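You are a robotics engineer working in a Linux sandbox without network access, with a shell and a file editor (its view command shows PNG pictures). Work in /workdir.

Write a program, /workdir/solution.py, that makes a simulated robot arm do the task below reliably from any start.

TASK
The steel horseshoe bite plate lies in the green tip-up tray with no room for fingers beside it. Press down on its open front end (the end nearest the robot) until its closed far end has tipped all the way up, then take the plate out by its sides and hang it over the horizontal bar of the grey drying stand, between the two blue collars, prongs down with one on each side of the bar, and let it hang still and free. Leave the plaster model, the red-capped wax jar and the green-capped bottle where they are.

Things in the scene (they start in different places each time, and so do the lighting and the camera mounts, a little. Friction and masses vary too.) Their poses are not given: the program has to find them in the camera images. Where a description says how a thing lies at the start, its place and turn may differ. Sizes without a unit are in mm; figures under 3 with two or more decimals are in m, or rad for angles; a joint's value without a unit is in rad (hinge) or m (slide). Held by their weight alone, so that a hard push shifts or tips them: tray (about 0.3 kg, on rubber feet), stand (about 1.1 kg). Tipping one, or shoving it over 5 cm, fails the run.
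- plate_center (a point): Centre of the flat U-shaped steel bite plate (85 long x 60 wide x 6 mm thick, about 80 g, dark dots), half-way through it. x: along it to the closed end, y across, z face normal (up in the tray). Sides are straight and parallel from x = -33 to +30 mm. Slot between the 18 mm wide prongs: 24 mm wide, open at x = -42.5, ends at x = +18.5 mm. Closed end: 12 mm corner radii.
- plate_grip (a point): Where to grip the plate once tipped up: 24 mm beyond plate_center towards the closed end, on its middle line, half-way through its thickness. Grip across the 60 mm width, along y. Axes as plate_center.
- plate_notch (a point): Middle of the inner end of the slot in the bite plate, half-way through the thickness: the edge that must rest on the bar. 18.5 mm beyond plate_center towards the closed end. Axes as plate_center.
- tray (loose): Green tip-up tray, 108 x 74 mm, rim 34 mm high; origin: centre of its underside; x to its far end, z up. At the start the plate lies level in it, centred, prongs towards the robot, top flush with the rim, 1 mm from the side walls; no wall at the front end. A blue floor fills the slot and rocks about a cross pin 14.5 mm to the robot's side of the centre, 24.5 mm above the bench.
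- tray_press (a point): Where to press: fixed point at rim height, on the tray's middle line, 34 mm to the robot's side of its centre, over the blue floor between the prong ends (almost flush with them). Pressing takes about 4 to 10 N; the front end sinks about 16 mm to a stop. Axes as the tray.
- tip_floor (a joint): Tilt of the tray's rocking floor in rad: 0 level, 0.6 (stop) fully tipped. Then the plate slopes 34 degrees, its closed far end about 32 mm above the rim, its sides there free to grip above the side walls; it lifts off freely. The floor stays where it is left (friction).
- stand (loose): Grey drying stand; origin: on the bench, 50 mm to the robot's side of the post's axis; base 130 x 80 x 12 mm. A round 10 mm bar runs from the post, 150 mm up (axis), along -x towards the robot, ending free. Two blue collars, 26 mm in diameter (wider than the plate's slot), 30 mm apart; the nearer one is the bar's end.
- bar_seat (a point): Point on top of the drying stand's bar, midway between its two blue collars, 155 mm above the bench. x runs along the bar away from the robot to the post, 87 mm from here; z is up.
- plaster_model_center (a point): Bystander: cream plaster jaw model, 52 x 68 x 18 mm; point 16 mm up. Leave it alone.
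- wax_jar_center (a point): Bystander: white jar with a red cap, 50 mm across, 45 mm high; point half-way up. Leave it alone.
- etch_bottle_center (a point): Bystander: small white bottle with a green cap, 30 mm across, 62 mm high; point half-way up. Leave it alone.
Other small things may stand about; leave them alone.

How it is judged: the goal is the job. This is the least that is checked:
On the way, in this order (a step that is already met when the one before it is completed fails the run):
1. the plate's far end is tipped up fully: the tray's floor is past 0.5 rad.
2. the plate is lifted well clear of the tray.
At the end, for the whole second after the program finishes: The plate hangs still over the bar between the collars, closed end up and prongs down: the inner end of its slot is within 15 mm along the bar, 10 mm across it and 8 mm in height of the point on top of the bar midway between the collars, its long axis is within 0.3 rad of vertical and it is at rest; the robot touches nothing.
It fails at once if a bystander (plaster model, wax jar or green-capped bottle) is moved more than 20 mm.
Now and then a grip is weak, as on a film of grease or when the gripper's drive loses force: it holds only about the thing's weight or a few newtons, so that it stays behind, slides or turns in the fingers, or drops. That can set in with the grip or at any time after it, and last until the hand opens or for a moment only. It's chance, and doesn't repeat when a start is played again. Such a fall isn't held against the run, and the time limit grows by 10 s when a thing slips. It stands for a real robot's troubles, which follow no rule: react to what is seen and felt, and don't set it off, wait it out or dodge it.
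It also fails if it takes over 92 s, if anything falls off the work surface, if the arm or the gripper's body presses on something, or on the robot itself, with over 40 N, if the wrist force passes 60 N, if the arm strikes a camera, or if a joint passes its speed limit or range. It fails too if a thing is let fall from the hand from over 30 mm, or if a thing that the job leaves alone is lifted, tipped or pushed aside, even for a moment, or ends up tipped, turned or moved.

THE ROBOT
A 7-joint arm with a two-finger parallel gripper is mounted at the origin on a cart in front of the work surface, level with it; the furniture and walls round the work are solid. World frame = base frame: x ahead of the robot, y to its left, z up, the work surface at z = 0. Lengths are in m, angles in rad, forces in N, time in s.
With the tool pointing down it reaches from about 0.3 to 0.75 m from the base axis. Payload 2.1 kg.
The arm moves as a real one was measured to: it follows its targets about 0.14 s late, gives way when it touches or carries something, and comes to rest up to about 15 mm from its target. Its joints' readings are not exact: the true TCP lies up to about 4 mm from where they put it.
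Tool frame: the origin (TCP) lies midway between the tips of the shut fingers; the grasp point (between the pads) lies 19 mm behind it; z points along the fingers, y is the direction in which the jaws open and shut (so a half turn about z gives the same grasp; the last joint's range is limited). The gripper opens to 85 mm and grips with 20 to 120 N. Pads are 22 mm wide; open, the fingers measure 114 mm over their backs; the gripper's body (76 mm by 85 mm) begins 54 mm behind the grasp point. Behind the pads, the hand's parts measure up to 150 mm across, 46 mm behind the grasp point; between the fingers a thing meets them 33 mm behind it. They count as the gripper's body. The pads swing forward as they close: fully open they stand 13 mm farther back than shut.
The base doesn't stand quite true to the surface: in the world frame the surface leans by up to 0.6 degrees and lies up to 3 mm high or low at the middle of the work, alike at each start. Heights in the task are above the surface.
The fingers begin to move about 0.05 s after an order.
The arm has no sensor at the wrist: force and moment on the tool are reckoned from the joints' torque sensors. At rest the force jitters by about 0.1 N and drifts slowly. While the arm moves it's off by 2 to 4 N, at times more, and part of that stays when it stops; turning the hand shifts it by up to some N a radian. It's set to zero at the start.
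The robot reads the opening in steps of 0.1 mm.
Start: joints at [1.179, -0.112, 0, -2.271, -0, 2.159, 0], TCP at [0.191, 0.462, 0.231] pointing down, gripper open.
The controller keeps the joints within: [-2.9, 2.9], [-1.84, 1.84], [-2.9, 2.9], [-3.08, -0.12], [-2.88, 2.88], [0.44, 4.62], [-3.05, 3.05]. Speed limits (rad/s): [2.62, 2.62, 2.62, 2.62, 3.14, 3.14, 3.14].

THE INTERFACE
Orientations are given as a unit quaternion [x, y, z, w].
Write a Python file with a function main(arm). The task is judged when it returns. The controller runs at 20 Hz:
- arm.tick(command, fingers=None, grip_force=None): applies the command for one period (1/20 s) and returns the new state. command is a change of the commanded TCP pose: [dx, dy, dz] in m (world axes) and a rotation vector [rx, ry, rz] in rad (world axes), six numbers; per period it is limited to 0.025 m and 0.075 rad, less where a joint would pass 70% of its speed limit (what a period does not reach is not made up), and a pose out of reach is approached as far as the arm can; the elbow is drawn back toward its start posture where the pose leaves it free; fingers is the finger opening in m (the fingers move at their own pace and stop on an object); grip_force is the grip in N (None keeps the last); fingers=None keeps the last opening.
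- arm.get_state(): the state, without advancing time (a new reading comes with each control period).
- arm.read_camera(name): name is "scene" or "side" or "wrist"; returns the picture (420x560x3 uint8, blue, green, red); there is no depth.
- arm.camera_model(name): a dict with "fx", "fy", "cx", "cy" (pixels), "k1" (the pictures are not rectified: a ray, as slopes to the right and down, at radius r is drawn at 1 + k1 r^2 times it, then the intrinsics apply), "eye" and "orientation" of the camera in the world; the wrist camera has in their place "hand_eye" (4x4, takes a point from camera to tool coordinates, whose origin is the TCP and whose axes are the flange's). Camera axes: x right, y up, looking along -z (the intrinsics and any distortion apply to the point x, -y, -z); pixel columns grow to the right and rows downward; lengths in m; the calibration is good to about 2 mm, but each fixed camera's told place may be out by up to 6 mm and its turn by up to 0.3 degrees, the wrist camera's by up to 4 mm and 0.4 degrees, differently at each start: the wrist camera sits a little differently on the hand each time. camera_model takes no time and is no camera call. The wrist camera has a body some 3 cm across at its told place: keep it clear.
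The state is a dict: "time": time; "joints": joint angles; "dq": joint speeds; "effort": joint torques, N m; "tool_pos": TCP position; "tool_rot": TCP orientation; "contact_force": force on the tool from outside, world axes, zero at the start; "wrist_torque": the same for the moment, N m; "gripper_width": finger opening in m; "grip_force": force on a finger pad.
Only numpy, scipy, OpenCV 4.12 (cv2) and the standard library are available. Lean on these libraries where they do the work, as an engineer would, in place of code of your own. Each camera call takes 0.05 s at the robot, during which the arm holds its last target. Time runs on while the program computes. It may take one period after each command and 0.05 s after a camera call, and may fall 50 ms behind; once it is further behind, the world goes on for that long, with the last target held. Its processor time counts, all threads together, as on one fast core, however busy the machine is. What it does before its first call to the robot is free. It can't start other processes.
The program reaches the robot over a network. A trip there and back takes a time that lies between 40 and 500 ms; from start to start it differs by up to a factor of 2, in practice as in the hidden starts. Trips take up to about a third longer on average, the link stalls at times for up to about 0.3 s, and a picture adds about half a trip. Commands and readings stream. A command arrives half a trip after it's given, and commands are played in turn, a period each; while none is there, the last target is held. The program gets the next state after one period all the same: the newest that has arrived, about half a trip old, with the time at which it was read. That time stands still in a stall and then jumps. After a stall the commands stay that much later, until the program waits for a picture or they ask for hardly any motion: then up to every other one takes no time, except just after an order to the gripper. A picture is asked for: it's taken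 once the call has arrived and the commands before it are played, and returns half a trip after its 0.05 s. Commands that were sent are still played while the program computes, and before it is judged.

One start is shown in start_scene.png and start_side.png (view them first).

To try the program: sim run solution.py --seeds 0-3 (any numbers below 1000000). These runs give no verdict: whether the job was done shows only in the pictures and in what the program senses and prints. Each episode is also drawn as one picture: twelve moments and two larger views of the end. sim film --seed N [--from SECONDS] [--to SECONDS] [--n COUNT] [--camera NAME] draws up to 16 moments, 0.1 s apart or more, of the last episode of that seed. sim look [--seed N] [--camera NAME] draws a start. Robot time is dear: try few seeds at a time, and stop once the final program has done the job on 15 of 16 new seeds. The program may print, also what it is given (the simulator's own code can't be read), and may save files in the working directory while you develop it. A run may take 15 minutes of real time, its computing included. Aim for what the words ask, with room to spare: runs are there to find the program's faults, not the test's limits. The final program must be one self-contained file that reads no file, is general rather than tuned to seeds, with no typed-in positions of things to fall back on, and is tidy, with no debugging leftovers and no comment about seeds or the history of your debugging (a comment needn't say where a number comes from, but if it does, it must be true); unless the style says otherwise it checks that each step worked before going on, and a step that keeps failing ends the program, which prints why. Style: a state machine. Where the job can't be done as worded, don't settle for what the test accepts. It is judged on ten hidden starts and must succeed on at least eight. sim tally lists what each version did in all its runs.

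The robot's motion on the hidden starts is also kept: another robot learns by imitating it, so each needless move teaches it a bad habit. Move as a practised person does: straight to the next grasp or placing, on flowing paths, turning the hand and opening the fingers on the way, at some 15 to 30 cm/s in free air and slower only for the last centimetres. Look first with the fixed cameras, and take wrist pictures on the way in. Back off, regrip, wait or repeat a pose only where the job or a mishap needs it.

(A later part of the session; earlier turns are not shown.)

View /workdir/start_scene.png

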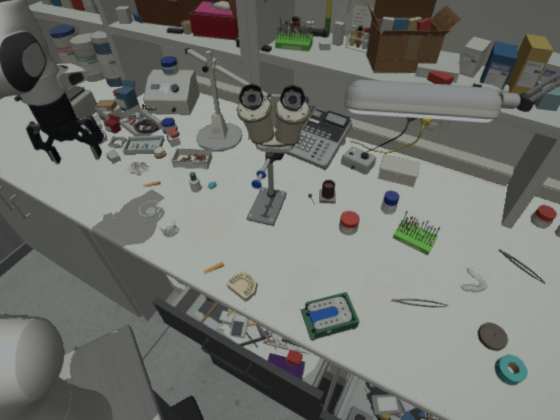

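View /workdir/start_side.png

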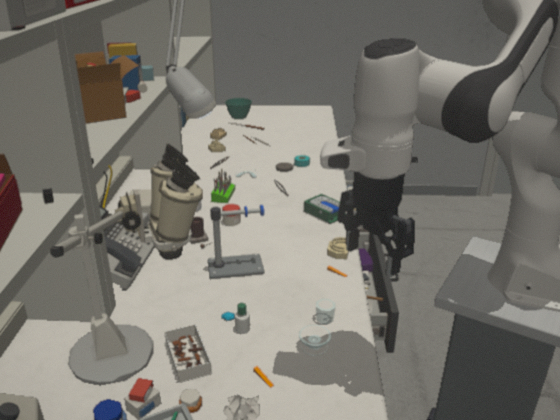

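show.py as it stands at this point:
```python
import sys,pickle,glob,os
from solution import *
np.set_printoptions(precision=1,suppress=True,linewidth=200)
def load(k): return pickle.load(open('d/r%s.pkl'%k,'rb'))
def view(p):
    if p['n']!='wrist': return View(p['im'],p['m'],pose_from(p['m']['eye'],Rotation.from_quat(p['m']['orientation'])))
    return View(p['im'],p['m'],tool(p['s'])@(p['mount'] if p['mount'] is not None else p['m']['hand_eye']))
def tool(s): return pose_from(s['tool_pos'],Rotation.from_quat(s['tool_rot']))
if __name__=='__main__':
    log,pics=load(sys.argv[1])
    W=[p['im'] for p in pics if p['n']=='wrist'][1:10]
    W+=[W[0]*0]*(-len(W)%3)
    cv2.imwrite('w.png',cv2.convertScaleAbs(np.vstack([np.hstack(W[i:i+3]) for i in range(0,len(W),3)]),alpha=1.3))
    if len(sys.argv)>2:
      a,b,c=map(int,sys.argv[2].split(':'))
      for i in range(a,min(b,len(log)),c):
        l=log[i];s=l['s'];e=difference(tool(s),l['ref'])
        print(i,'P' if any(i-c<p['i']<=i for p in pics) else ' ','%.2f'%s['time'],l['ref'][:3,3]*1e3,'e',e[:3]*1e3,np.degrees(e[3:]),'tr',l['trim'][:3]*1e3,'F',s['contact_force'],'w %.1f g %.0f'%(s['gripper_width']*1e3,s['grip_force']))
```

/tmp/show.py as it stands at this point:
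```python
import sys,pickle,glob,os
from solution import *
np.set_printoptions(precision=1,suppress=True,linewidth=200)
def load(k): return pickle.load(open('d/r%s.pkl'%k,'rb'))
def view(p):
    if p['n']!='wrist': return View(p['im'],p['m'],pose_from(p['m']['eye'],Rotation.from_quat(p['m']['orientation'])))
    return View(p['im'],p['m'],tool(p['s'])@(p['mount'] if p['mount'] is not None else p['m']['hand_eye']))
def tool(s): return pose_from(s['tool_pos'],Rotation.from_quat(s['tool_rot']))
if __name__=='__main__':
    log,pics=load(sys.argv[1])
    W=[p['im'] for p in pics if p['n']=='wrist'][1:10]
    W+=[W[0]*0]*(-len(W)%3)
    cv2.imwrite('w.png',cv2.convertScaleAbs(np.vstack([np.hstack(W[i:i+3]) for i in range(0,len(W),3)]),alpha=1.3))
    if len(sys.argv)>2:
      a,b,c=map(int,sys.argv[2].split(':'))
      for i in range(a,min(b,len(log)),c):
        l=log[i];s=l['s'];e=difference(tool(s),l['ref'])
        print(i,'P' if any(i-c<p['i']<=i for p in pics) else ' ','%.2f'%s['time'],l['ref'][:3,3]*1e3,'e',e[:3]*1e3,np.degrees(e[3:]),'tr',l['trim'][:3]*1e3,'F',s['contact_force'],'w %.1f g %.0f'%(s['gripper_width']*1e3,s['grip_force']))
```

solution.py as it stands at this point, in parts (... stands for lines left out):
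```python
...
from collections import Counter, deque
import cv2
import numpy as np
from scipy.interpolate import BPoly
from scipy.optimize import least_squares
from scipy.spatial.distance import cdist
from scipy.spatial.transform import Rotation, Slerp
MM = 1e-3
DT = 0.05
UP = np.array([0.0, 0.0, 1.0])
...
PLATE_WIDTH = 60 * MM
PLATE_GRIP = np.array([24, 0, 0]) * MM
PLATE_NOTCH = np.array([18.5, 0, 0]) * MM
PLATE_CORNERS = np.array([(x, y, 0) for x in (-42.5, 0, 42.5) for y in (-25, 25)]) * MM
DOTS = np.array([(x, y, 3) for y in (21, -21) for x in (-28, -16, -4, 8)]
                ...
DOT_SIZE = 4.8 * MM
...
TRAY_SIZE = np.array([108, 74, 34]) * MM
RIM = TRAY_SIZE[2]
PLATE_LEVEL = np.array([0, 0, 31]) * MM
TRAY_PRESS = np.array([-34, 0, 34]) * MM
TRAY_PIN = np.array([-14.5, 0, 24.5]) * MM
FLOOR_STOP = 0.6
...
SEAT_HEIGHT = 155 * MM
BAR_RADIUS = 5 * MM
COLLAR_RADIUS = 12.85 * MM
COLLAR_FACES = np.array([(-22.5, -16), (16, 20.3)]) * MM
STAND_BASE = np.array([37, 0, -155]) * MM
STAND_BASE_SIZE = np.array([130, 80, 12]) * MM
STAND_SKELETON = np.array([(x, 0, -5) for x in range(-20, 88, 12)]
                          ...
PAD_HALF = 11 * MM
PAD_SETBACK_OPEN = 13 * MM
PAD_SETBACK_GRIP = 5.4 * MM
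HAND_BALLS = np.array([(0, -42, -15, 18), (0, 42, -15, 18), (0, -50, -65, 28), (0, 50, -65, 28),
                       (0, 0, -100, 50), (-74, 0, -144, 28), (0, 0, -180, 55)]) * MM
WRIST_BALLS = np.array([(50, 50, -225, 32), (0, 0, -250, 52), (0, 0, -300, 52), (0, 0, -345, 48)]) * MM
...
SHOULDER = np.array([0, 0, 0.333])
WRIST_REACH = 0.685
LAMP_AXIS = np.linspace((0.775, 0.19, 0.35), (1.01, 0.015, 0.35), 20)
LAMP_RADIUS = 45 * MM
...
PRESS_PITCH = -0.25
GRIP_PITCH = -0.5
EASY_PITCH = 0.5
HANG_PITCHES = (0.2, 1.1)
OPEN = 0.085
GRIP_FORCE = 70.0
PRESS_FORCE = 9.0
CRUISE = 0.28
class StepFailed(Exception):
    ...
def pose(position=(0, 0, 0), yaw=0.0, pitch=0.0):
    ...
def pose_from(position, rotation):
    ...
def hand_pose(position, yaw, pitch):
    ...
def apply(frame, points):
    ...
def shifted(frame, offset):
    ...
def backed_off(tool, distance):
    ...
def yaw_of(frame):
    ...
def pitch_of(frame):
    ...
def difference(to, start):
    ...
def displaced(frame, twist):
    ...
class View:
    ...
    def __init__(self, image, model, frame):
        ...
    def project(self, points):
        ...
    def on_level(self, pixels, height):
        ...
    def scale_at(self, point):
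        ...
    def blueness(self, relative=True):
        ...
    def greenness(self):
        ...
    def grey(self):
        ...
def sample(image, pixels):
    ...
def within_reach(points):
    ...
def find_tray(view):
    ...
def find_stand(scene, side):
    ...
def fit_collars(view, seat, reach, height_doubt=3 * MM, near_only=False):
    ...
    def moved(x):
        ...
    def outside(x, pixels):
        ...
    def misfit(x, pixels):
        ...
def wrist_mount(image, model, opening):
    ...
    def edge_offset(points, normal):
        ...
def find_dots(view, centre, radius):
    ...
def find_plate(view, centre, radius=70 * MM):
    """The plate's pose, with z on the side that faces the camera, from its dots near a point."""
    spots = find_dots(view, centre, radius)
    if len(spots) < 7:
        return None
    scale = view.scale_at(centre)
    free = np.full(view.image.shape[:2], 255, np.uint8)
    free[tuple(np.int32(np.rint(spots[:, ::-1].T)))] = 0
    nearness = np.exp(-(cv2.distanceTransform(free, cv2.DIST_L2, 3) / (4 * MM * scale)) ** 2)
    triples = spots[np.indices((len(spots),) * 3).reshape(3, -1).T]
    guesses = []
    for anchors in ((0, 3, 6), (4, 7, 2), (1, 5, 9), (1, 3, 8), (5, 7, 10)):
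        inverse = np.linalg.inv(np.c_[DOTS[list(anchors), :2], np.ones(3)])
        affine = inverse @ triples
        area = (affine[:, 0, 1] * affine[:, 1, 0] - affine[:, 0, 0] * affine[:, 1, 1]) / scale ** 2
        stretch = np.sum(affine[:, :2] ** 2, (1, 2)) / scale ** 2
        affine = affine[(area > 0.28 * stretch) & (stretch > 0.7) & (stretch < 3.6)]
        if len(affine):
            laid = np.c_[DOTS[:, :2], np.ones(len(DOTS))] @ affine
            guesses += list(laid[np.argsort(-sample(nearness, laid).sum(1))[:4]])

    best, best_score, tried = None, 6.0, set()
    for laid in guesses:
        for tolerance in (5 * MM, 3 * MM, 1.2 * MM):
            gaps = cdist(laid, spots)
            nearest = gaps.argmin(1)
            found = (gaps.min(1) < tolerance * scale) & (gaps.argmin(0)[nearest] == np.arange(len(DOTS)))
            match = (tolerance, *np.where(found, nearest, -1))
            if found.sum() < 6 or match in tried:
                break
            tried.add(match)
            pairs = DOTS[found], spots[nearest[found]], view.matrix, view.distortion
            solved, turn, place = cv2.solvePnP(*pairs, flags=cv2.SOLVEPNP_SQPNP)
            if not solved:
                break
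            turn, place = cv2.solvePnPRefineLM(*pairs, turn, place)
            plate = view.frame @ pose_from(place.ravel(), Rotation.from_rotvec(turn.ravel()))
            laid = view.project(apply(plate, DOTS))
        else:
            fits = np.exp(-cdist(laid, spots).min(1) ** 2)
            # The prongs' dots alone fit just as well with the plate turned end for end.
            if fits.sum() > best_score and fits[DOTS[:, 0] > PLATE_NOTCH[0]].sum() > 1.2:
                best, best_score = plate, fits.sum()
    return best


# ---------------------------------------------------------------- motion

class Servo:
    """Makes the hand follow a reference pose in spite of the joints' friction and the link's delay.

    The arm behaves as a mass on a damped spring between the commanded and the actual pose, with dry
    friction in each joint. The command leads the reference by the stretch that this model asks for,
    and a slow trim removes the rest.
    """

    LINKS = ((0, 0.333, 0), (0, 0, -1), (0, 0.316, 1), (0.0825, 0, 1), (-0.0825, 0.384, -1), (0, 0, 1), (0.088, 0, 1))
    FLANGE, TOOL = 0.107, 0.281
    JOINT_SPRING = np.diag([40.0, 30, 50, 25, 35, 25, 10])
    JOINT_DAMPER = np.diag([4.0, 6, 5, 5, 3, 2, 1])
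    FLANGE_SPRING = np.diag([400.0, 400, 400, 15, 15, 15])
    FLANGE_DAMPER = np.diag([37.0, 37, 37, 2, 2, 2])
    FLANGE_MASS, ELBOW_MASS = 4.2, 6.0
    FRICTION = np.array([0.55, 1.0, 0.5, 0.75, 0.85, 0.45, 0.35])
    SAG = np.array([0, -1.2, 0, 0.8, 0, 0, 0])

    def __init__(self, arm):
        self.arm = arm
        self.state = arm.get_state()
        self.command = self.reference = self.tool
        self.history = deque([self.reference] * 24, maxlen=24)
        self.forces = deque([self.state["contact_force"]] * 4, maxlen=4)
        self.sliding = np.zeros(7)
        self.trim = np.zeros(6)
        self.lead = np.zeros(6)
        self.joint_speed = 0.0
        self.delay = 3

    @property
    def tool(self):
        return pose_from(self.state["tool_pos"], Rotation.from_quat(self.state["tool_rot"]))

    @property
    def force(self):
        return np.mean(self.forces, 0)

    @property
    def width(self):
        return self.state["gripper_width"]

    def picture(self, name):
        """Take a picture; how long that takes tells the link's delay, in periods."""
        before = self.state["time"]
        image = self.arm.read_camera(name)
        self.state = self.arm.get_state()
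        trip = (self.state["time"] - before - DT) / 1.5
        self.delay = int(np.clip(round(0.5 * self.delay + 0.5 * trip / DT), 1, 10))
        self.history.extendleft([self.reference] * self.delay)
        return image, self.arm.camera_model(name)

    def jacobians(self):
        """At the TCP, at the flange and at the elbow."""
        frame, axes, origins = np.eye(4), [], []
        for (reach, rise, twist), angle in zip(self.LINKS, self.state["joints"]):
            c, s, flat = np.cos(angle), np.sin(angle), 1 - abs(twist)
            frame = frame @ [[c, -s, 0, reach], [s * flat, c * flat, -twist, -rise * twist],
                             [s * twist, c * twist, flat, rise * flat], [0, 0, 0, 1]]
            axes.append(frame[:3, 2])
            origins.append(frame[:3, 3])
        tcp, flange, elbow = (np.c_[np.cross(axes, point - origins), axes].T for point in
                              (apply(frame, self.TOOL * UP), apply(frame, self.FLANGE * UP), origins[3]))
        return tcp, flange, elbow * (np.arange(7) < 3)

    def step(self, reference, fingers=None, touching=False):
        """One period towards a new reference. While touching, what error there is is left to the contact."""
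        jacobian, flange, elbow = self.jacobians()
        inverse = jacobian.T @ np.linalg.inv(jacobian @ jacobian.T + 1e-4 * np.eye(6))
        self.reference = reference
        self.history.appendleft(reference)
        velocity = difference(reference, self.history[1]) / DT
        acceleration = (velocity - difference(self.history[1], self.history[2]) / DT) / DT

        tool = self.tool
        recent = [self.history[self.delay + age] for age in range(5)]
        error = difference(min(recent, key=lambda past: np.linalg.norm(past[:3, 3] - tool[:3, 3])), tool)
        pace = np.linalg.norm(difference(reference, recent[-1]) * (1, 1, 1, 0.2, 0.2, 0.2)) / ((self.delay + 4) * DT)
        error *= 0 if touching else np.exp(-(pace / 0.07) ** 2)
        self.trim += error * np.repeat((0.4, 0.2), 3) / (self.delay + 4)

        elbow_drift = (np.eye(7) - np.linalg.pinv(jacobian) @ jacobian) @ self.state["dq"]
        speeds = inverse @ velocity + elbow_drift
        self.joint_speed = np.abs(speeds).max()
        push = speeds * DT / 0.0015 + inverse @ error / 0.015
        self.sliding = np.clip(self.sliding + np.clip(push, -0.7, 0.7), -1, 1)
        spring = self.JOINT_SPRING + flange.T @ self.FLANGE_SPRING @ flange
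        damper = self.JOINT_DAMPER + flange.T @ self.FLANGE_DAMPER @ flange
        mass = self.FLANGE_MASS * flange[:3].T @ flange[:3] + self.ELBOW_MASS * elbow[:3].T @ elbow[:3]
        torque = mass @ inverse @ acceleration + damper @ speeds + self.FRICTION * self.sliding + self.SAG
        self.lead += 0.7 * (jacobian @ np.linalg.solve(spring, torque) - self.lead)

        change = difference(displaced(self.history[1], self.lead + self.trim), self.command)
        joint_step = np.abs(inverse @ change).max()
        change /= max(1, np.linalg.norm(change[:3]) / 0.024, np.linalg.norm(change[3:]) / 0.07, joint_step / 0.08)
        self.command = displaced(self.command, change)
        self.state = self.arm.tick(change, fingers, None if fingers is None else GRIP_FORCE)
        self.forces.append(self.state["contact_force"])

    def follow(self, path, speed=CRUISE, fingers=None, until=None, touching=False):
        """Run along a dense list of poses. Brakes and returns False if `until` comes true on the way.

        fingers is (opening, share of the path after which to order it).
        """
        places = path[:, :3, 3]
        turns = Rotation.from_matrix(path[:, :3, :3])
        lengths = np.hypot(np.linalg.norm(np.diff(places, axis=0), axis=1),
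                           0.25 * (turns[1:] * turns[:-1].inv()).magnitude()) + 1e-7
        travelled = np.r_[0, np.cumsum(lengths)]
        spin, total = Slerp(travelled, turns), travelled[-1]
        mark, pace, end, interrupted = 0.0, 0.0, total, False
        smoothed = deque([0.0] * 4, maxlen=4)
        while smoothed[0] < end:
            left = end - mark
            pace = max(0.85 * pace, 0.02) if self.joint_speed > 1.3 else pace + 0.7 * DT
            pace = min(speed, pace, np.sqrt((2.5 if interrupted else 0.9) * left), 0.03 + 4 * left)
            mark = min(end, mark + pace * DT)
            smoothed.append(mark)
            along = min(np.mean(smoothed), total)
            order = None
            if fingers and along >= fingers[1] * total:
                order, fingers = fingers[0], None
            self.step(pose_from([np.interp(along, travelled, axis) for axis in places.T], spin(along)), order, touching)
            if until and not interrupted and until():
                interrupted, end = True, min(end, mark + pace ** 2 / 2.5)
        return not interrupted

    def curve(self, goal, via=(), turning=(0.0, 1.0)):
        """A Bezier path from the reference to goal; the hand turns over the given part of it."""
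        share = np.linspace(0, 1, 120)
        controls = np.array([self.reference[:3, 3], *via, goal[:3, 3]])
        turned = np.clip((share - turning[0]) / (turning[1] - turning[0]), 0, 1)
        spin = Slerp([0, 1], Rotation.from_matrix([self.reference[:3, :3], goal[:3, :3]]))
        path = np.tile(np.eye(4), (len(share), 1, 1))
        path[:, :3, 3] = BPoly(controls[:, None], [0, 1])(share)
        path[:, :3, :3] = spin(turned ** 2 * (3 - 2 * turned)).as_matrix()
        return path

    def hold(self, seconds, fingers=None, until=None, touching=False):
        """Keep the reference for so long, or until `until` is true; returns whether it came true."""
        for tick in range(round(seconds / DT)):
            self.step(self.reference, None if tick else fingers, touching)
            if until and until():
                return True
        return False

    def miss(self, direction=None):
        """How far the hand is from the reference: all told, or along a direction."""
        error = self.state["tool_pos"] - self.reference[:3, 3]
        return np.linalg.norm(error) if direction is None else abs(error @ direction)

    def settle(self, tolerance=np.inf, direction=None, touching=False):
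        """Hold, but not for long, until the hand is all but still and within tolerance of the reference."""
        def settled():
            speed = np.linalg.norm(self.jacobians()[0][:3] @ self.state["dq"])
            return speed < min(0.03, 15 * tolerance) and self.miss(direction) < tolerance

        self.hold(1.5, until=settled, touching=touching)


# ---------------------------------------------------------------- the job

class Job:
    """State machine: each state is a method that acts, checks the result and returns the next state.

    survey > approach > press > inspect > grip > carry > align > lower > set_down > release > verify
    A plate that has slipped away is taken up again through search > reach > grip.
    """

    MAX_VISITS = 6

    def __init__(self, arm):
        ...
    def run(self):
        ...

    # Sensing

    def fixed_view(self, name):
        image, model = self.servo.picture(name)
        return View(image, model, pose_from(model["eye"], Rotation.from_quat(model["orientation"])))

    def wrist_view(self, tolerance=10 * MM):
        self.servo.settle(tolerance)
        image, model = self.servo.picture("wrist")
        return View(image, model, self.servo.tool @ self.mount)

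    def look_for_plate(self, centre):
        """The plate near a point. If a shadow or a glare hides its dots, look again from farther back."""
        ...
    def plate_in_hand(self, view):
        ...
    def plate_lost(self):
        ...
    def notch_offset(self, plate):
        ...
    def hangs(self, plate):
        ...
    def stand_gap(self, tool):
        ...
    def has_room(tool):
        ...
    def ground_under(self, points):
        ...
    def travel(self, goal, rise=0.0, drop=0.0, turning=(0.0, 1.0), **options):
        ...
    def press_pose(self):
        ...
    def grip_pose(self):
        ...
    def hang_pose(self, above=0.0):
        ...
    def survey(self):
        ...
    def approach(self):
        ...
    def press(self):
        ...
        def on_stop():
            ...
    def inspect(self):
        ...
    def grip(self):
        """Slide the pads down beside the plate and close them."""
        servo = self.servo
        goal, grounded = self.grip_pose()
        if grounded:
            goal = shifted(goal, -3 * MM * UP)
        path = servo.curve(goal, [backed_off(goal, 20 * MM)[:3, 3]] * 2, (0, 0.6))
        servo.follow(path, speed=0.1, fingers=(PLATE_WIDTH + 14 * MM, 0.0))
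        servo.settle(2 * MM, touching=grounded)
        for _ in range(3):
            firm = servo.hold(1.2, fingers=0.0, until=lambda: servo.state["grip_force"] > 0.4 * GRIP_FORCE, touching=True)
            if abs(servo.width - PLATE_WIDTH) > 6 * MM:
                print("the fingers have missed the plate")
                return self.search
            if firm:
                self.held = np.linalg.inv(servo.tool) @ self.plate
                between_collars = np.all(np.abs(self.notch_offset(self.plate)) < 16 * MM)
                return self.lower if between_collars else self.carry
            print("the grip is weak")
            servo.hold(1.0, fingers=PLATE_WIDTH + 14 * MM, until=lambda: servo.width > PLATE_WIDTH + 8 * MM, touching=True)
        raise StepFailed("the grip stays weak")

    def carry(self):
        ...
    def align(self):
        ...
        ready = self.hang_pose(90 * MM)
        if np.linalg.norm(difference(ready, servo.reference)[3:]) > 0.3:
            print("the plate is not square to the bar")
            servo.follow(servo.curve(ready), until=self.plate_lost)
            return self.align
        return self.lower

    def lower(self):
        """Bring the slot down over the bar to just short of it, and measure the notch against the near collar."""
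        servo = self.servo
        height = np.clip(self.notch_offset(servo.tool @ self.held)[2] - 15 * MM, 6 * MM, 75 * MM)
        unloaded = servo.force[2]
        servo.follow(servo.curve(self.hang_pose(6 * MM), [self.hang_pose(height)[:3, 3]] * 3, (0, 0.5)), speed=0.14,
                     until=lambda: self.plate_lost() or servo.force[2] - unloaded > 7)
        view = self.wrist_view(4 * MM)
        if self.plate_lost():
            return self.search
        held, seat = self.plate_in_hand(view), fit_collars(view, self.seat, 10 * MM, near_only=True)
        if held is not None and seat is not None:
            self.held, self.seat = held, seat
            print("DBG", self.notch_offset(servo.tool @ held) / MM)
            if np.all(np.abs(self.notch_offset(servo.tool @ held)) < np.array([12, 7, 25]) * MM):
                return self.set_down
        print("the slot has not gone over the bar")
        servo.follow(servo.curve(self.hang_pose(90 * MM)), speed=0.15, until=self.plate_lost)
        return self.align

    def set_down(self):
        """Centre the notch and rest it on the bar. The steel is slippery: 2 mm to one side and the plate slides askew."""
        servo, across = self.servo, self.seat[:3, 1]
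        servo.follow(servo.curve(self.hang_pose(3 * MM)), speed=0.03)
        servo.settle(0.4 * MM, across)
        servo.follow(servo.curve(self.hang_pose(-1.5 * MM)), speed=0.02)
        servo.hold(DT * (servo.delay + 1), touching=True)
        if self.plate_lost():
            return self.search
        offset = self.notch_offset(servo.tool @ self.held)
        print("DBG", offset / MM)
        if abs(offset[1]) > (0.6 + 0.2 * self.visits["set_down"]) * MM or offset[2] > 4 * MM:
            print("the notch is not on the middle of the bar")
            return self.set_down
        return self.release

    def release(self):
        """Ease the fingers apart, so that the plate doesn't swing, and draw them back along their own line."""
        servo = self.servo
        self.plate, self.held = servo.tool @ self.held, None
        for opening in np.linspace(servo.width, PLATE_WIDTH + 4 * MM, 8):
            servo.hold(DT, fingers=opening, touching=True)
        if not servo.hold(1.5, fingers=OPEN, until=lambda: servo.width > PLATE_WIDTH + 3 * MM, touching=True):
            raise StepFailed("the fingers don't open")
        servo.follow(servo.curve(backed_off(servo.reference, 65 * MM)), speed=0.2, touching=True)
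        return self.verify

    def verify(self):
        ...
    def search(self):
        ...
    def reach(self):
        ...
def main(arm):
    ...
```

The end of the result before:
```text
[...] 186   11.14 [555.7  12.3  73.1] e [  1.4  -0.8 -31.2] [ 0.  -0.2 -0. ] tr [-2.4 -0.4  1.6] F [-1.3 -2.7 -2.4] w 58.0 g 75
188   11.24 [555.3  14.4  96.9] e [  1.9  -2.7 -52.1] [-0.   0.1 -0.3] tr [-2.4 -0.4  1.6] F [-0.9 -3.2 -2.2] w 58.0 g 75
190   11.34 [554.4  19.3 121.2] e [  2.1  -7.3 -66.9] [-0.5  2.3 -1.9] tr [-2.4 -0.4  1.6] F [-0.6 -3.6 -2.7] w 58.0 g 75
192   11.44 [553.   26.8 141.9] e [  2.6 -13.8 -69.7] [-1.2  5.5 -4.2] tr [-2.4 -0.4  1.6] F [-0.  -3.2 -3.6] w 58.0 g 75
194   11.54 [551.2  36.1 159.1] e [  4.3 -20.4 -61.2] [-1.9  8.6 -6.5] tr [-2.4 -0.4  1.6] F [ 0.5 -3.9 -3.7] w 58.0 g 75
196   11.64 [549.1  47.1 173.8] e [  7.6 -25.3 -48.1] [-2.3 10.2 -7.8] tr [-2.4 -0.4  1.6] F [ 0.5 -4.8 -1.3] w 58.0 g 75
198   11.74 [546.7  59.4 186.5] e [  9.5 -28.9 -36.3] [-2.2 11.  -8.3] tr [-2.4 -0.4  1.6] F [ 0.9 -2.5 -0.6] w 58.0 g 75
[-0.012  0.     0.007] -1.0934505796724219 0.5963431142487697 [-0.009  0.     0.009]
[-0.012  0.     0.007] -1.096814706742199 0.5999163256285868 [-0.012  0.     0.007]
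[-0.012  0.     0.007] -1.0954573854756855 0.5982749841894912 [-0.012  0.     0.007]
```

```bash
cd /workdir; sed -i 's/servo.settle(2 \* MM, touching=grounded)/servo.settle(2.8 * MM, touching=grounded)/' solution.py; cat > go.sh <<'E'
cat solution.py wrap.py $2 > dev.py; sim run dev.py --seeds $1 | awk '/ s  [a-z_]+$/{printf "%s@%s ",$3,$1; n=1; next} /printed:|drawn/{next} {if(n)print ""; n=0; print}'
E
sh go.sh 2,5,6,7,8
```

```text
seed 2: ran (19.05 s, 0.23 s of it while the program computed)
  peaks (forces smoothed over 0.04 s; joint_speed as a share of its limit): {'wrist_N': 23.08, 'joint_speed': 0.4}
survey@0.0 approach@0.8 press@3.9 inspect@6.2 grip@7.9 carry@9.0 align@11.4 lower@11.8 
    DBG [-1.38047593 -2.18901121  5.83077996]
set_down@13.3 
    DBG [1.389136   0.07032512 1.43590703]
release@15.1 verify@16.5 
    DBG [0.1 0.3 0.7] [9.000e-04 3.770e-02 9.993e-01]
    DBG [0.7 0.2 1.3] [0.0017 0.0366 0.9993]
    DBG [0.5 0.5 1.1] [0.0026 0.0379 0.9993]
    the plate hangs between the collars
    key 254510
    DBG hang [ 0.45  0.14  0.07 -2.35 -0.63  2.91  0.85] rel -1.10 maxdq 1.07 delay 3
seed 5: ran (20.64 s, 0.23 s of it while the program computed)
  peaks (forces smoothed over 0.04 s; joint_speed as a share of its limit): {'wrist_N': 20.14, 'joint_speed': 0.48}
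survey@0.0 approach@0.6 press@4.4 inspect@6.8 grip@8.4 carry@9.4 align@12.1 lower@12.6 
    DBG [0.09452895 2.09847578 5.57875654]
set_down@14.1 
    DBG [1.01405464 0.20696007 1.13834173]
release@15.7 verify@17.0 
    DBG [-0.2 -0.5  0.2] [ 0.005  -0.0855  0.9963]
    DBG [0.5 0.1 0.9] [ 0.0039 -0.0801  0.9968]
    DBG [0.5 0.  0.8] [ 0.0032 -0.1037  0.9946]
    DBG [ 0.6 -0.   0.8] [ 0.003  -0.0735  0.9973]
    DBG [ 0.1 -0.1  1.1] [ 0.0026 -0.0862  0.9963]
    DBG [ 0.6 -0.   0.7] [ 0.0029 -0.0848  0.9964]
    DBG [0.2 0.  1. ] [ 1.000e-04 -8.440e-02  9.964e-01]
    the plate hangs between the collars
    key 266051
    DBG hang [ 0.24 -0.09  0.33 -2.62 -0.3   2.89  0.54] rel -1.19 maxdq 1.27 delay 2
seed 6: ran (21.55 s, 0.22 s of it while the program computed)
  peaks (forces smoothed over 0.04 s; joint_speed as a share of its limit): {'wrist_N': 21.56, 'joint_speed': 0.47}
survey@0.0 approach@1.0 press@4.7 inspect@7.2 grip@9.0 carry@10.3 align@12.9 lower@13.6 
    DBG [ 0.02810381 -1.85850695  6.13908041]
set_down@15.2 
    DBG [ 0.77530622 -0.29729956  1.08520084]
release@16.8 verify@18.4 
    DBG [-0.4 -0.7  0.3] [ 7.000e-04 -2.250e-02  9.997e-01]
    DBG [-0.  -0.7  0.8] [ 2.000e-04 -2.280e-02  9.997e-01]
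    DBG [-0.1 -0.6  0.6] [-0.0013 -0.0225  0.9997]
    the plate hangs between the collars
    key 276962
    DBG hang [ 0.44  0.07  0.14 -2.49  0.31  3.02 -0.4 ] rel -1.10 maxdq 1.22 delay 5
seed 7: ran (21.21 s, 0.2 s of it while the program computed)
  peaks (forces smoothed over 0.04 s; joint_speed as a share of its limit): {'wrist_N': 18.27, 'joint_speed': 0.47}
survey@0.0 approach@1.0 press@4.8 inspect@7.2 grip@9.1 carry@10.4 align@12.8 lower@13.8 
    DBG [-0.12671378  0.96765498  5.44896251]
set_down@15.5 
    DBG [ 0.5117773  -0.69343672  1.37101715]
release@16.5 verify@17.9 
    DBG [-0.9  0.2  1. ] [-0.0039 -0.1174  0.9931]
    DBG [-0.1  0.2  1.6] [-0.0058 -0.1035  0.9946]
    DBG [-0.2  0.1  1.3] [-0.0033 -0.1034  0.9946]
    DBG [-0.1 -0.   1.3] [-0.0041 -0.1029  0.9947]
    the plate hangs between the collars
    key 245202
    DBG hang [ 0.22 -0.01  0.2  -2.59 -0.42  3.04  0.51] rel -1.10 maxdq 1.23 delay 4
seed 8: ran (19.83 s, 0.25 s of it while the program computed)
  peaks (forces smoothed over 0.04 s; joint_speed as a share of its limit): {'wrist_N': 20.99, 'joint_speed': 0.45}
survey@0.0 approach@0.9 press@4.3 inspect@6.7 grip@8.5 carry@9.7 align@11.9 lower@12.4 
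    DBG [ 1.14869711 -0.67720854  5.97068699]
set_down@14.0 
    DBG [ 1.01150712 -0.20024636  1.7690511 ]
release@15.3 verify@16.7 
    DBG [-0.2  0.3  1.2] [ 0.0056 -0.0518  0.9986]
    DBG [ 0.3 -0.5  1.6] [ 9.000e-04 -4.000e-02  9.992e-01]
    DBG [ 0.3 -0.   1.4] [ 0.0023 -0.0405  0.9992]
    DBG [ 0.6 -0.5  1.4] [ 0.0026 -0.0392  0.9992]
    the plate hangs between the collars
    key 244345
    DBG hang [ 0.34  0.15  0.02 -2.4  -0.31  3.05  0.35] rel -1.02 maxdq 1.19 delay 3
5 run
```

```bash
cd /workdir; cat > ov.py <<'E'
from show import *
np.set_printoptions(precision=3)
o=[];o2=[]
for k in sys.argv[1:]:
    log,pics=load(k);i=max(j for j,p in enumerate(pics) if p['held'] is not None);A,B,C=pics[i-1],pics[i],pics[-1]
    print(k,'coarse yaw %.3f fine %.3f'%(yaw_of(A['seat']),yaw_of(B['seat'])),'shift',apply(np.linalg.inv(B['seat']),C['seat'][:3,3])*1e3, 'last',apply(np.linalg.inv(C['seat']),fit_collars(view(C),C['seat'],.01,near_only=True)[:3,3])*1e3)
    for p,s,out in ((A,B['seat'],o),(B,C['seat'],o2)):
        v=view(p);z=3;im=cv2.convertScaleAbs(cv2.resize(p['im'],None,fx=z,fy=z,interpolation=cv2.INTER_CUBIC),alpha=1.7)
        pts=[(x,.01285*np.cos(a),.01285*np.sin(a)-.005) for x in COLLAR_FACES.ravel() for a in np.linspace(0,6.28,40)]+[(x,y,-.005) for x in np.arange(-.01,.08,.003) for y in (-.005,.005)]+[(.087,y,z_) for z_ in np.arange(-.14,0,.005) for y in (-.007,.007)]
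        for u in v.project(apply(s,pts)): cv2.circle(im,np.int32((u+.5)*z),1,(0,255,255),-1)
        out.append(im[60*z:340*z,210*z:350*z])
cv2.imwrite('z.png',np.vstack([np.hstack(o),np.hstack(o2)]))
E
python3 ov.py 254510 266051 276962 245202
```

View /workdir/z.png

```text
254510 coarse yaw 0.173 fine 0.247 shift [ 0.215  1.103 -0.031] last [-1.101 -0.014  0.27 ]
266051 coarse yaw 0.240 fine 0.297 shift [ 0.168 -1.414  0.352] last [-1.364  1.355  0.756]
276962 coarse yaw 0.646 fine 0.668 shift [ 0.297  0.713 -0.403] last [-1.058 -0.188  0.272]
245202 coarse yaw 0.233 fine 0.328 shift [ 0.329 -1.222  0.388] last [-1.107  1.571  0.56 ]
```

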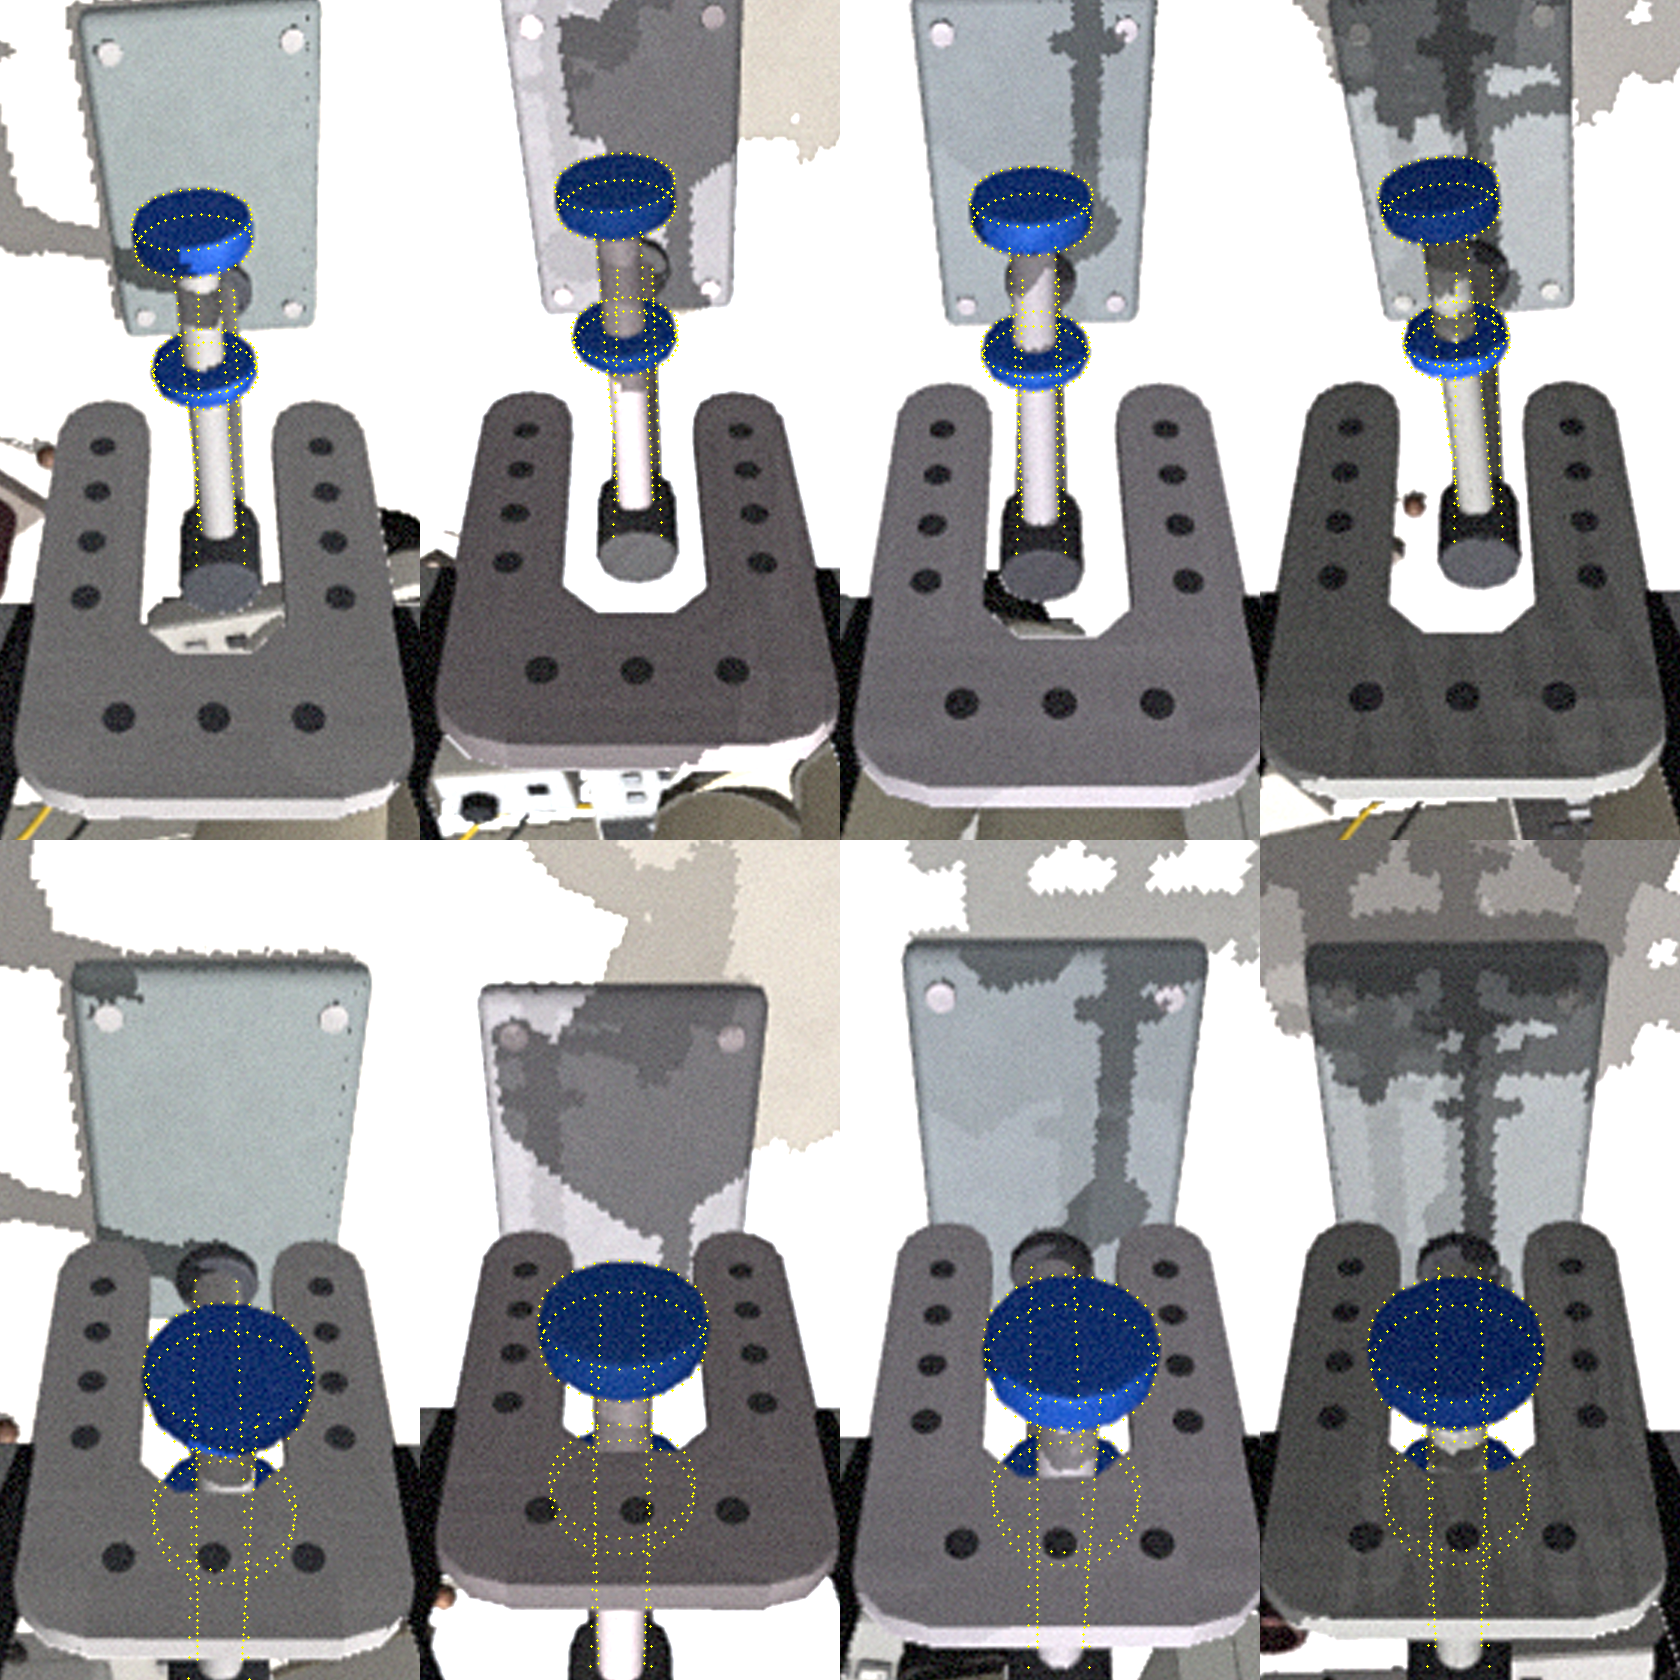

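```bash
cd /workdir; cat > lat.py <<'E'
from show import *
np.set_printoptions(precision=1,linewidth=250)
for k in sys.argv[1:]:
    log,pics=load(k);i=max(j for j,p in enumerate(pics) if p['held'] is not None);B=pics[i];C=pics[i+1]
    v=view(B);held=np.linalg.inv(tool(B['s']))@find_plate(v,(tool(B['s'])@B['held'])[:3,3])
    N=lambda T:apply(np.linalg.inv(C['seat'])@T@held,PLATE_NOTCH)*1e3
    r=range(B['i']-16,min(C['i']-12,B['i']+60),2)
    print(k,'pic at 8:',N(tool(B['s'])));print(' ref y',np.array([N(log[j]['ref'])[1] for j in r]));print(' y',np.array([N(tool(log[j]['s']))[1] for j in r]));print(' z',np.array([N(tool(log[j]['s']))[2] for j in r]));print(' w',np.array([log[j]['s']['gripper_width']*1e3 for j in r]))
    print(' dq1',np.array([log[j]['s']['dq'][0]*1e2 for j in r]).round())
E
python3 lat.py 254510 266051 276962 245202 244345
```

```text
254510 pic at 8: [-1.4 -2.2  5.8]
 ref y [-1.1 -1.1 -1.1 -1.1 -1.1 -1.1 -1.1 -1.1 -1.  -0.5 -0.  -0.  -0.  -0.  -0.  -0.  -0.  -0.  -0.  -0.  -0.  -0.  -0.  -0.  -0.  -0.  -0.  -0.  -0.  -0.  -0.   0.   0.   0.1]
 y [-0.9 -3.7 -4.8 -5.2 -4.6 -3.7 -3.3 -3.2 -2.1 -2.1 -2.2 -2.2 -1.9 -1.4 -1.  -0.8 -0.8 -0.7 -0.5 -0.2 -0.  -0.  -0.1 -0.   0.   0.1  0.1  0.1  0.1  0.1  0.1  0.3  0.4  0.6]
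 z [83.2 75.5 62.3 48.  34.  21.8 13.   7.7  5.8  5.8  5.8  5.   4.3  4.2  4.3  4.3  4.2  4.   3.9  3.7  3.6  3.3  2.4  1.3  1.4  1.4  1.4  1.4  0.9  0.7  0.7  0.8  0.8  0.9]
 w [58.  58.  58.  58.  58.  58.  58.  58.  58.  58.  58.  58.  58.  58.  58.  58.  58.  58.  58.  58.  58.  58.  58.  58.  58.  58.  58.  58.  59.7 61.3 63.1 69.7 83.1 85. ]
 dq1 [ 2.  1.  8. 12. 14. 14. 12. 10. -0. -0.  5. 13. 12.  5.  1.  2.  5.  7.  7.  6.  5.  6. 11. 15.  9.  0.  0. -0.  2.  4.  4.  4.  4.  4.]
266051 pic at 8: [0.1 2.1 5.6]
 ref y [ 1.5  1.4  1.4  1.4  1.4  1.4  1.4  1.4  1.3  0.6  0.  -0.  -0.  -0.  -0.  -0.  -0.  -0.  -0.  -0.  -0.  -0.  -0.  -0.  -0.  -0.  -0.  -0.  -0.  -0.  -0.1]
 y [ 1.5 -0.2  0.4  1.5  1.6  1.5  2.3  3.7  1.2  1.   0.7 -0.6 -2.2 -2.5 -1.6 -0.6  0.1  0.4  0.4  0.3  0.2  0.3  0.2  0.2  0.2  0.2  0.2  0.2  0.2  0.3  0.6]
 z [79.4 71.9 59.7 46.5 32.3 20.  11.5  6.9  5.6  5.6  5.5  4.9  4.4  4.1  3.9  3.8  3.7  3.6  3.5  3.   1.8  1.1  1.1  1.1  1.1  0.7  0.3  0.2  0.3  0.3  0.9]
 w [58.  58.  58.  58.  58.  58.  58.  58.  58.  58.  58.  58.  58.  58.  58.  58.  58.  58.  58.  58.  58.  58.  58.  58.  58.  59.7 61.3 63.1 67.6 80.9 85. ]
 dq1 [38. 23. -0. -4. -8. -7. -3. -0. -0.  0.  2.  4.  5.  7.  8.  8.  7.  6.  6.  5.  4.  3.  5.  6.  6.  5.  5.  5.  5.  6. 12.]
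276962 pic at 8: [ 0.  -1.9  6.1]
 ref y [-0.7 -0.7 -0.7 -0.7 -0.7 -0.7 -0.7 -0.7 -0.6 -0.3 -0.  -0.  -0.  -0.  -0.  -0.  -0.   0.  -0.  -0.  -0.  -0.  -0.  -0.  -0.  -0.  -0.  -0.  -0.  -0.  -0.  -0.  -0.  -0.1 -0.2 -0.2]
 y [ 1.7 -0.4 -1.1 -1.  -0.5 -0.3 -0.5 -0.7 -1.7 -1.6 -1.6 -1.6 -1.6 -1.7 -1.5 -0.9 -0.3  0.1  0.5  0.7  0.8  0.5 -0.1 -0.3 -0.3 -0.3 -0.3 -0.3 -0.3 -0.3 -0.3 -0.3 -0.4 -0.4 -0.4 -0.4]
 z [86.4 77.3 64.2 49.7 35.3 22.9 13.9  8.5  6.1  6.1  6.1  6.   5.1  4.4  4.4  4.4  4.3  4.3  4.2  4.   3.   1.2  1.1  1.1  1.1  1.1  1.1  1.1  0.4  0.4  0.4  0.4  0.5  0.5  0.5  0.5]
 w [58.  58.  58.  58.  58.  58.  58.  58.  58.  58.  58.  58.  58.  58.  58.  58.  58.  58.  58.  58.  58.  58.  58.  58.  58.  58.  58.  58.  60.6 61.3 63.1 68.6 81.9 85.  85.  85. ]
 dq1 [11. 16. 13. 10.  8.  6.  4.  3.  1.  0.  0.  0.  0.  0.  1.  1.  1.  1.  1.  1.  1.  0.  0.  0.  0. -0. -0. -0.  0. -0.  0.  0. -0.  0. -0.  1.]
245202 pic at 8: [-0.1  1.   5.4]
 ref y [ 1.2  1.2  1.2  1.2  1.2  1.2  1.2  1.2  1.   0.4  0.   0.   0.   0.   0.   0.   0.   0.   0.   0.   0.   0.   0.   0.  -0.  -0.  -0.  -0.1]
 y [ 1.4  0.6  0.6  1.1  0.7  0.2  0.6  1.9  0.5  0.5  0.5  0.1 -1.1 -2.8 -3.7 -3.  -1.4 -0.7 -0.3 -0.2 -0.2 -0.1  0.1  0.2  0.2  0.2  0.2  0.6]
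 z [82.2 74.1 61.4 47.2 33.2 21.2 12.5  7.2  5.5  5.5  5.5  5.4  5.   4.7  4.1  2.6  1.3  1.4  1.4  1.4  1.4  0.9  0.5  0.4  0.4  0.4  0.4  1.3]
 w [58.  58.  58.  58.  58.  58.  58.  58.  58.  58.  58.  58.  58.  58.  58.  58.  58.  58.  58.  58.  58.  59.7 61.3 63.1 68.6 81.9 85.  85. ]
 dq1 [ 33.  30.  -2.  -9. -13. -12.  -7.  -1.   0.   0.   0.   2.   2.   3.   5.   6.   7.   7.   6.   5.   5.   5.   5.   5.   5.   4.   4.   6.]
244345 pic at 8: [ 1.1 -0.7  6. ]
 ref y [0.1 0.1 0.1 0.1 0.1 0.1 0.1 0.1 0.1 0.  0.  0.  0.  0.  0.  0.  0.  0.  0.  0.  0.  0.  0.  0.  0.  0.  0.  0.  0.  0.  0.1]
 y [ 0.4 -0.5 -1.1 -1.7 -2.  -1.8 -1.5 -1.3 -0.7 -0.7 -0.7 -0.7 -0.7 -0.6 -0.1 -0.1 -0.1 -0.2 -0.2 -0.3 -0.2 -0.  -0.2 -0.5 -0.7 -0.9 -0.9 -0.6 -0.   0.4  0.8]
 z [87.9 79.5 66.6 52.  37.6 24.8 15.1  9.1  6.   6.   5.9  5.4  4.5  4.1  4.   3.9  3.8  3.5  2.5  1.8  1.8  1.8  1.8  1.7  1.2  0.9  0.7  0.7  0.7  0.7  2.7]
 w [58.  58.  58.  58.  58.  58.  58.  58.  58.  58.  58.  58.  58.  58.  58.  58.  58.  58.  58.  58.  58.  58.  58.  58.9 60.5 62.1 63.8 73.2 84.7 85.  85. ]
 dq1 [ 3.  0.  6. 11. 13. 14. 13. 10.  0. -0. -0.  4. 12.  7.  0. -0. -0.  0. 11. 16.  8.  0. -0.  0. -0.  0.  1.  1.  1.  3.  2.]
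```

```bash
cd /workdir; python3 - <<'E'
s=open('solution.py').read()
def rep(a,b):
    global s
    assert s.count(a)==1,a
    s=s.replace(a,b)
def between(a,b,new):
    global s
    i=s.index(a);j=s.index(b,i);s=s[:i]+new+s[j:]
rep("While touching, what error there is is left to the contact.","While touching, an error in height is left to the contact.")
rep("        error *= 0 if touching else np.exp(-(pace / 0.07) ** 2)\n","        error *= np.exp(-(pace / 0.07) ** 2) * np.array([1, 1, not touching, 1, 1, 1])\n")
rep('''        elbow_drift = (np.eye(7) - np.linalg.pinv(jacobian) @ jacobian) @ self.state["dq"]
        speeds = inverse @ velocity + elbow_drift
''','''        # The controller draws the elbow back only while commands arrive, so readings just after a picture miss it.
        self.since_picture += 1
        if self.since_picture > self.delay + 4:
            self.elbow_drift = (np.eye(7) - np.linalg.pinv(jacobian) @ jacobian) @ self.state["dq"]
        speeds = inverse @ velocity + self.elbow_drift
''')
rep("        self.joint_speed = 0.0\n","        self.elbow_drift = np.zeros(7)\n        self.joint_speed = 0.0\n        self.since_picture = 0\n")
rep("        self.history.extendleft([self.reference] * self.delay)\n","        self.history.extendleft([self.reference] * self.delay)\n        self.since_picture = 0\n")
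between("    def miss(","\n\n# ------",'''    def settle(self, tolerance=np.inf, direction=None, touching=False):
        """Hold, but not for long, until the hand is all but still and within tolerance of the reference.

        Given a direction, only motion along it counts. Returns whether the hand has settled.
        """
        along = np.eye(3) if direction is None else np.atleast_2d(direction)

        def settled():
            speed = np.linalg.norm(along @ self.jacobians()[0][:3] @ self.state["dq"])
            miss = np.linalg.norm(along @ (self.state["tool_pos"] - self.reference[:3, 3]))
            return speed < min(0.03, 10 * tolerance) and miss < tolerance

        return self.hold(2.0, until=settled, touching=touching)
''')
rep('''    def wrist_view(self, tolerance=10 * MM):
        self.servo.settle(tolerance)
''','''    def wrist_view(self, tolerance=10 * MM, touching=False):
        self.servo.settle(tolerance, touching=touching)
        return self.wrist_view_now()

    def wrist_view_now(self):
''')
between("    def lower(","    def release(",'''    def lower(self):
        """Bring the slot down over the bar until the notch rests on it, and measure it against the near collar."""
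        servo = self.servo
        height = np.clip(self.notch_offset(servo.tool @ self.held)[2] - 15 * MM, 6 * MM, 75 * MM)
        unloaded = servo.force[2]
        servo.follow(servo.curve(self.hang_pose(), [self.hang_pose(height)[:3, 3]] * 3, (0, 0.5)), speed=0.14,
                     until=lambda: self.plate_lost() or servo.force[2] - unloaded > 7, touching=True)
        view = self.wrist_view(touching=True)
        if abs((servo.tool[:3, 3] - servo.history_tool) @ self.seat[:3, 1]) > 0.4 * MM:
            view = self.wrist_view_now()
        if self.plate_lost():
            return self.search
        held, seat = self.plate_in_hand(view), fit_collars(view, self.seat, 10 * MM, near_only=True)
        if held is not None and seat is not None:
            self.held, self.seat = held, seat
            print("DBG", self.notch_offset(servo.tool @ held) / MM)
            if np.all(np.abs(self.notch_offset(servo.tool @ held)) < np.array([12, 7, 25]) * MM):
                return self.centre
        print("the slot has not gone over the bar")
        servo.follow(servo.curve(self.hang_pose(90 * MM)), speed=0.15, until=self.plate_lost)
        return self.align

    def centre(self):
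        """Slide the notch's middle onto the bar. The steel is slippery: 2 mm to one side and the plate slides askew."""
        servo = self.servo
        servo.follow(servo.curve(self.hang_pose()), speed=0.03, touching=True)
        centred = servo.settle(0.4 * MM * self.visits["centre"], self.seat[:3, 1], touching=True)
        if self.plate_lost():
            return self.search
        print("DBG", self.notch_offset(servo.tool @ self.held) / MM)
        if not centred:
            print("the notch is not yet in the middle")
            return self.centre
        return self.release if self.notch_offset(servo.tool @ self.held)[2] < 5 * MM else self.lower

''')
rep('''        view = self.wrist_view(touching=True)
        if abs((servo.tool[:3, 3] - servo.history_tool) @ self.seat[:3, 1]) > 0.4 * MM:
''','''        servo.settle(touching=True)
        before, view = servo.tool, self.wrist_view_now()
        if abs(difference(servo.tool, before)[:3] @ self.seat[:3, 1]) > 0.4 * MM:
            # The hand was still creeping, so the reading doesn't belong to that picture.
''')
rep('''    def wrist_view(self, tolerance=10 * MM, touching=False):
        self.servo.settle(tolerance, touching=touching)''','''    def wrist_view(self, tolerance=10 * MM):
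        self.servo.settle(tolerance)''')
rep("lower > set_down > release","lower > centre > release")
open('solution.py','w').write(s)
E
sh go.sh 7,5,9,10,11
```

```text
seed 7: ran (21.53 s, 0.25 s of it while the program computed)
  peaks (forces smoothed over 0.04 s; joint_speed as a share of its limit): {'wrist_N': 17.3, 'joint_speed': 0.47}
survey@0.0 approach@1.0 press@4.8 inspect@7.2 grip@9.0 carry@10.6 align@12.9 lower@13.9 
    DBG [-0.41843512 -0.90043941  1.75168008]
centre@16.0 
    DBG [-0.04124399 -0.32242653  1.84884533]
release@17.2 verify@18.6 
    DBG [0.4 0.  1.1] [-0.0022 -0.0089  1.    ]
    DBG [1.2 0.  1.9] [-0.0049 -0.0084  1.    ]
    DBG [ 1.  -0.1  1.6] [-0.0043 -0.0071  1.    ]
    the plate hangs between the collars
    key 245202
    DBG hang [ 0.22  0.    0.19 -2.59 -0.47  3.06  0.54] rel -1.10 maxdq 1.23 delay 4
seed 5: ran (23.22 s, 0.33 s of it while the program computed)
  peaks (forces smoothed over 0.04 s; joint_speed as a share of its limit): {'wrist_N': 20.26, 'joint_speed': 0.49}
survey@0.0 approach@0.6 press@4.4 inspect@6.8 grip@8.4 carry@9.6 search@10.7 
    the plate is not in the hand
reach@11.7 grip@13.0 carry@14.1 align@16.8 lower@17.3 
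    DBG [2.09814012 0.10552062 1.68912404]
centre@19.1 
    DBG [2.09754003 0.18494443 1.7106107 ]
release@19.4 verify@20.7 
    DBG [0.6 0.2 0.3] [0.0046 0.0356 0.9994]
    DBG [1.  0.7 1.4] [-8.000e-04  3.520e-02  9.994e-01]
    DBG [1.3 0.9 1. ] [0.0016 0.035  0.9994]
    the plate hangs between the collars
    key 266051
    DBG hang [-0.05 -0.08  0.55 -2.65 -0.7   3.04  0.9 ] rel -1.09 maxdq 1.27 delay 2
seed 9: ran (20.58 s, 0.28 s of it while the program computed)
  peaks (forces smoothed over 0.04 s; joint_speed as a share of its limit): {'wrist_N': 21.43, 'joint_speed': 0.52}
survey@0.0 approach@0.9 press@4.6 inspect@7.0 grip@8.8 carry@10.2 align@12.9 lower@13.6 
    DBG [0.74462928 0.22455688 0.98706909]
centre@15.6 
    DBG [0.81401643 0.19721176 1.03349555]
release@15.9 verify@17.4 
    DBG [ 0.9 -0.2 -1.5] [ 0.0165 -0.0114  0.9998]
    DBG [ 0.4 -0.  -0.1] [ 0.0075 -0.0161  0.9998]
    DBG [-0.6 -0.3  0.4] [ 0.0076 -0.0153  0.9999]
    DBG [ 0.3 -0.4 -0.2] [ 0.0113 -0.0114  0.9999]
    the plate hangs between the collars
    key 255683
    DBG hang [ 0.33  0.04  0.21 -2.49 -0.89  2.92  1.19] rel -1.05 maxdq 1.35 delay 3
seed 10: ran (19.37 s, 0.27 s of it while the program computed)
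  peaks (forces smoothed over 0.04 s; joint_speed as a share of its limit): {'wrist_N': 22.01, 'joint_speed': 0.46}
survey@0.0 approach@0.9 press@4.3 inspect@6.7 grip@8.5 carry@9.9 align@12.1 lower@12.9 
    DBG [ 1.65794459 -1.99311546  1.19121184]
centre@14.5 
    DBG [ 1.50697026 -0.34353528  1.19732575]
release@15.1 verify@16.6 
    DBG [ 0.3 -0.1  0.4] [0.004  0.0082 1.    ]
    DBG [ 0.5 -0.2  1.1] [0.0022 0.0085 1.    ]
    DBG [ 0.9 -0.2  0.9] [4.0e-04 9.9e-03 1.0e+00]
    the plate hangs between the collars
    key 245975
    DBG hang [ 0.2  -0.05  0.21 -2.66 -0.32  3.09  0.37] rel -1.10 maxdq 1.20 delay 3
seed 11: ran (17.17 s, 0.25 s of it while the program computed)
  peaks (forces smoothed over 0.04 s; joint_speed as a share of its limit): {'wrist_N': 20.58, 'joint_speed': 0.35}
survey@0.0 approach@0.6 press@3.8 inspect@6.1 grip@7.7 carry@8.7 align@11.0 lower@11.4 
    DBG [-0.21653044 -0.2540154   1.48455043]
centre@13.1 
    DBG [-0.19425199 -0.26003718  1.39698163]
release@13.4 verify@14.8 
    DBG [-1.4 -0.5  0.4] [ 0.0029 -0.0144  0.9999]
    DBG [-0.7 -0.2  1.2] [ 0.0016 -0.0161  0.9999]
    DBG [-0.4 -0.3  1.2] [ 0.0017 -0.0156  0.9999]
    the plate hangs between the collars
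    key 246523
    DBG hang [ 0.34  0.07  0.08 -2.52  0.13  3.06 -0.17] rel -1.10 maxdq 1.02 delay 2
5 run
```

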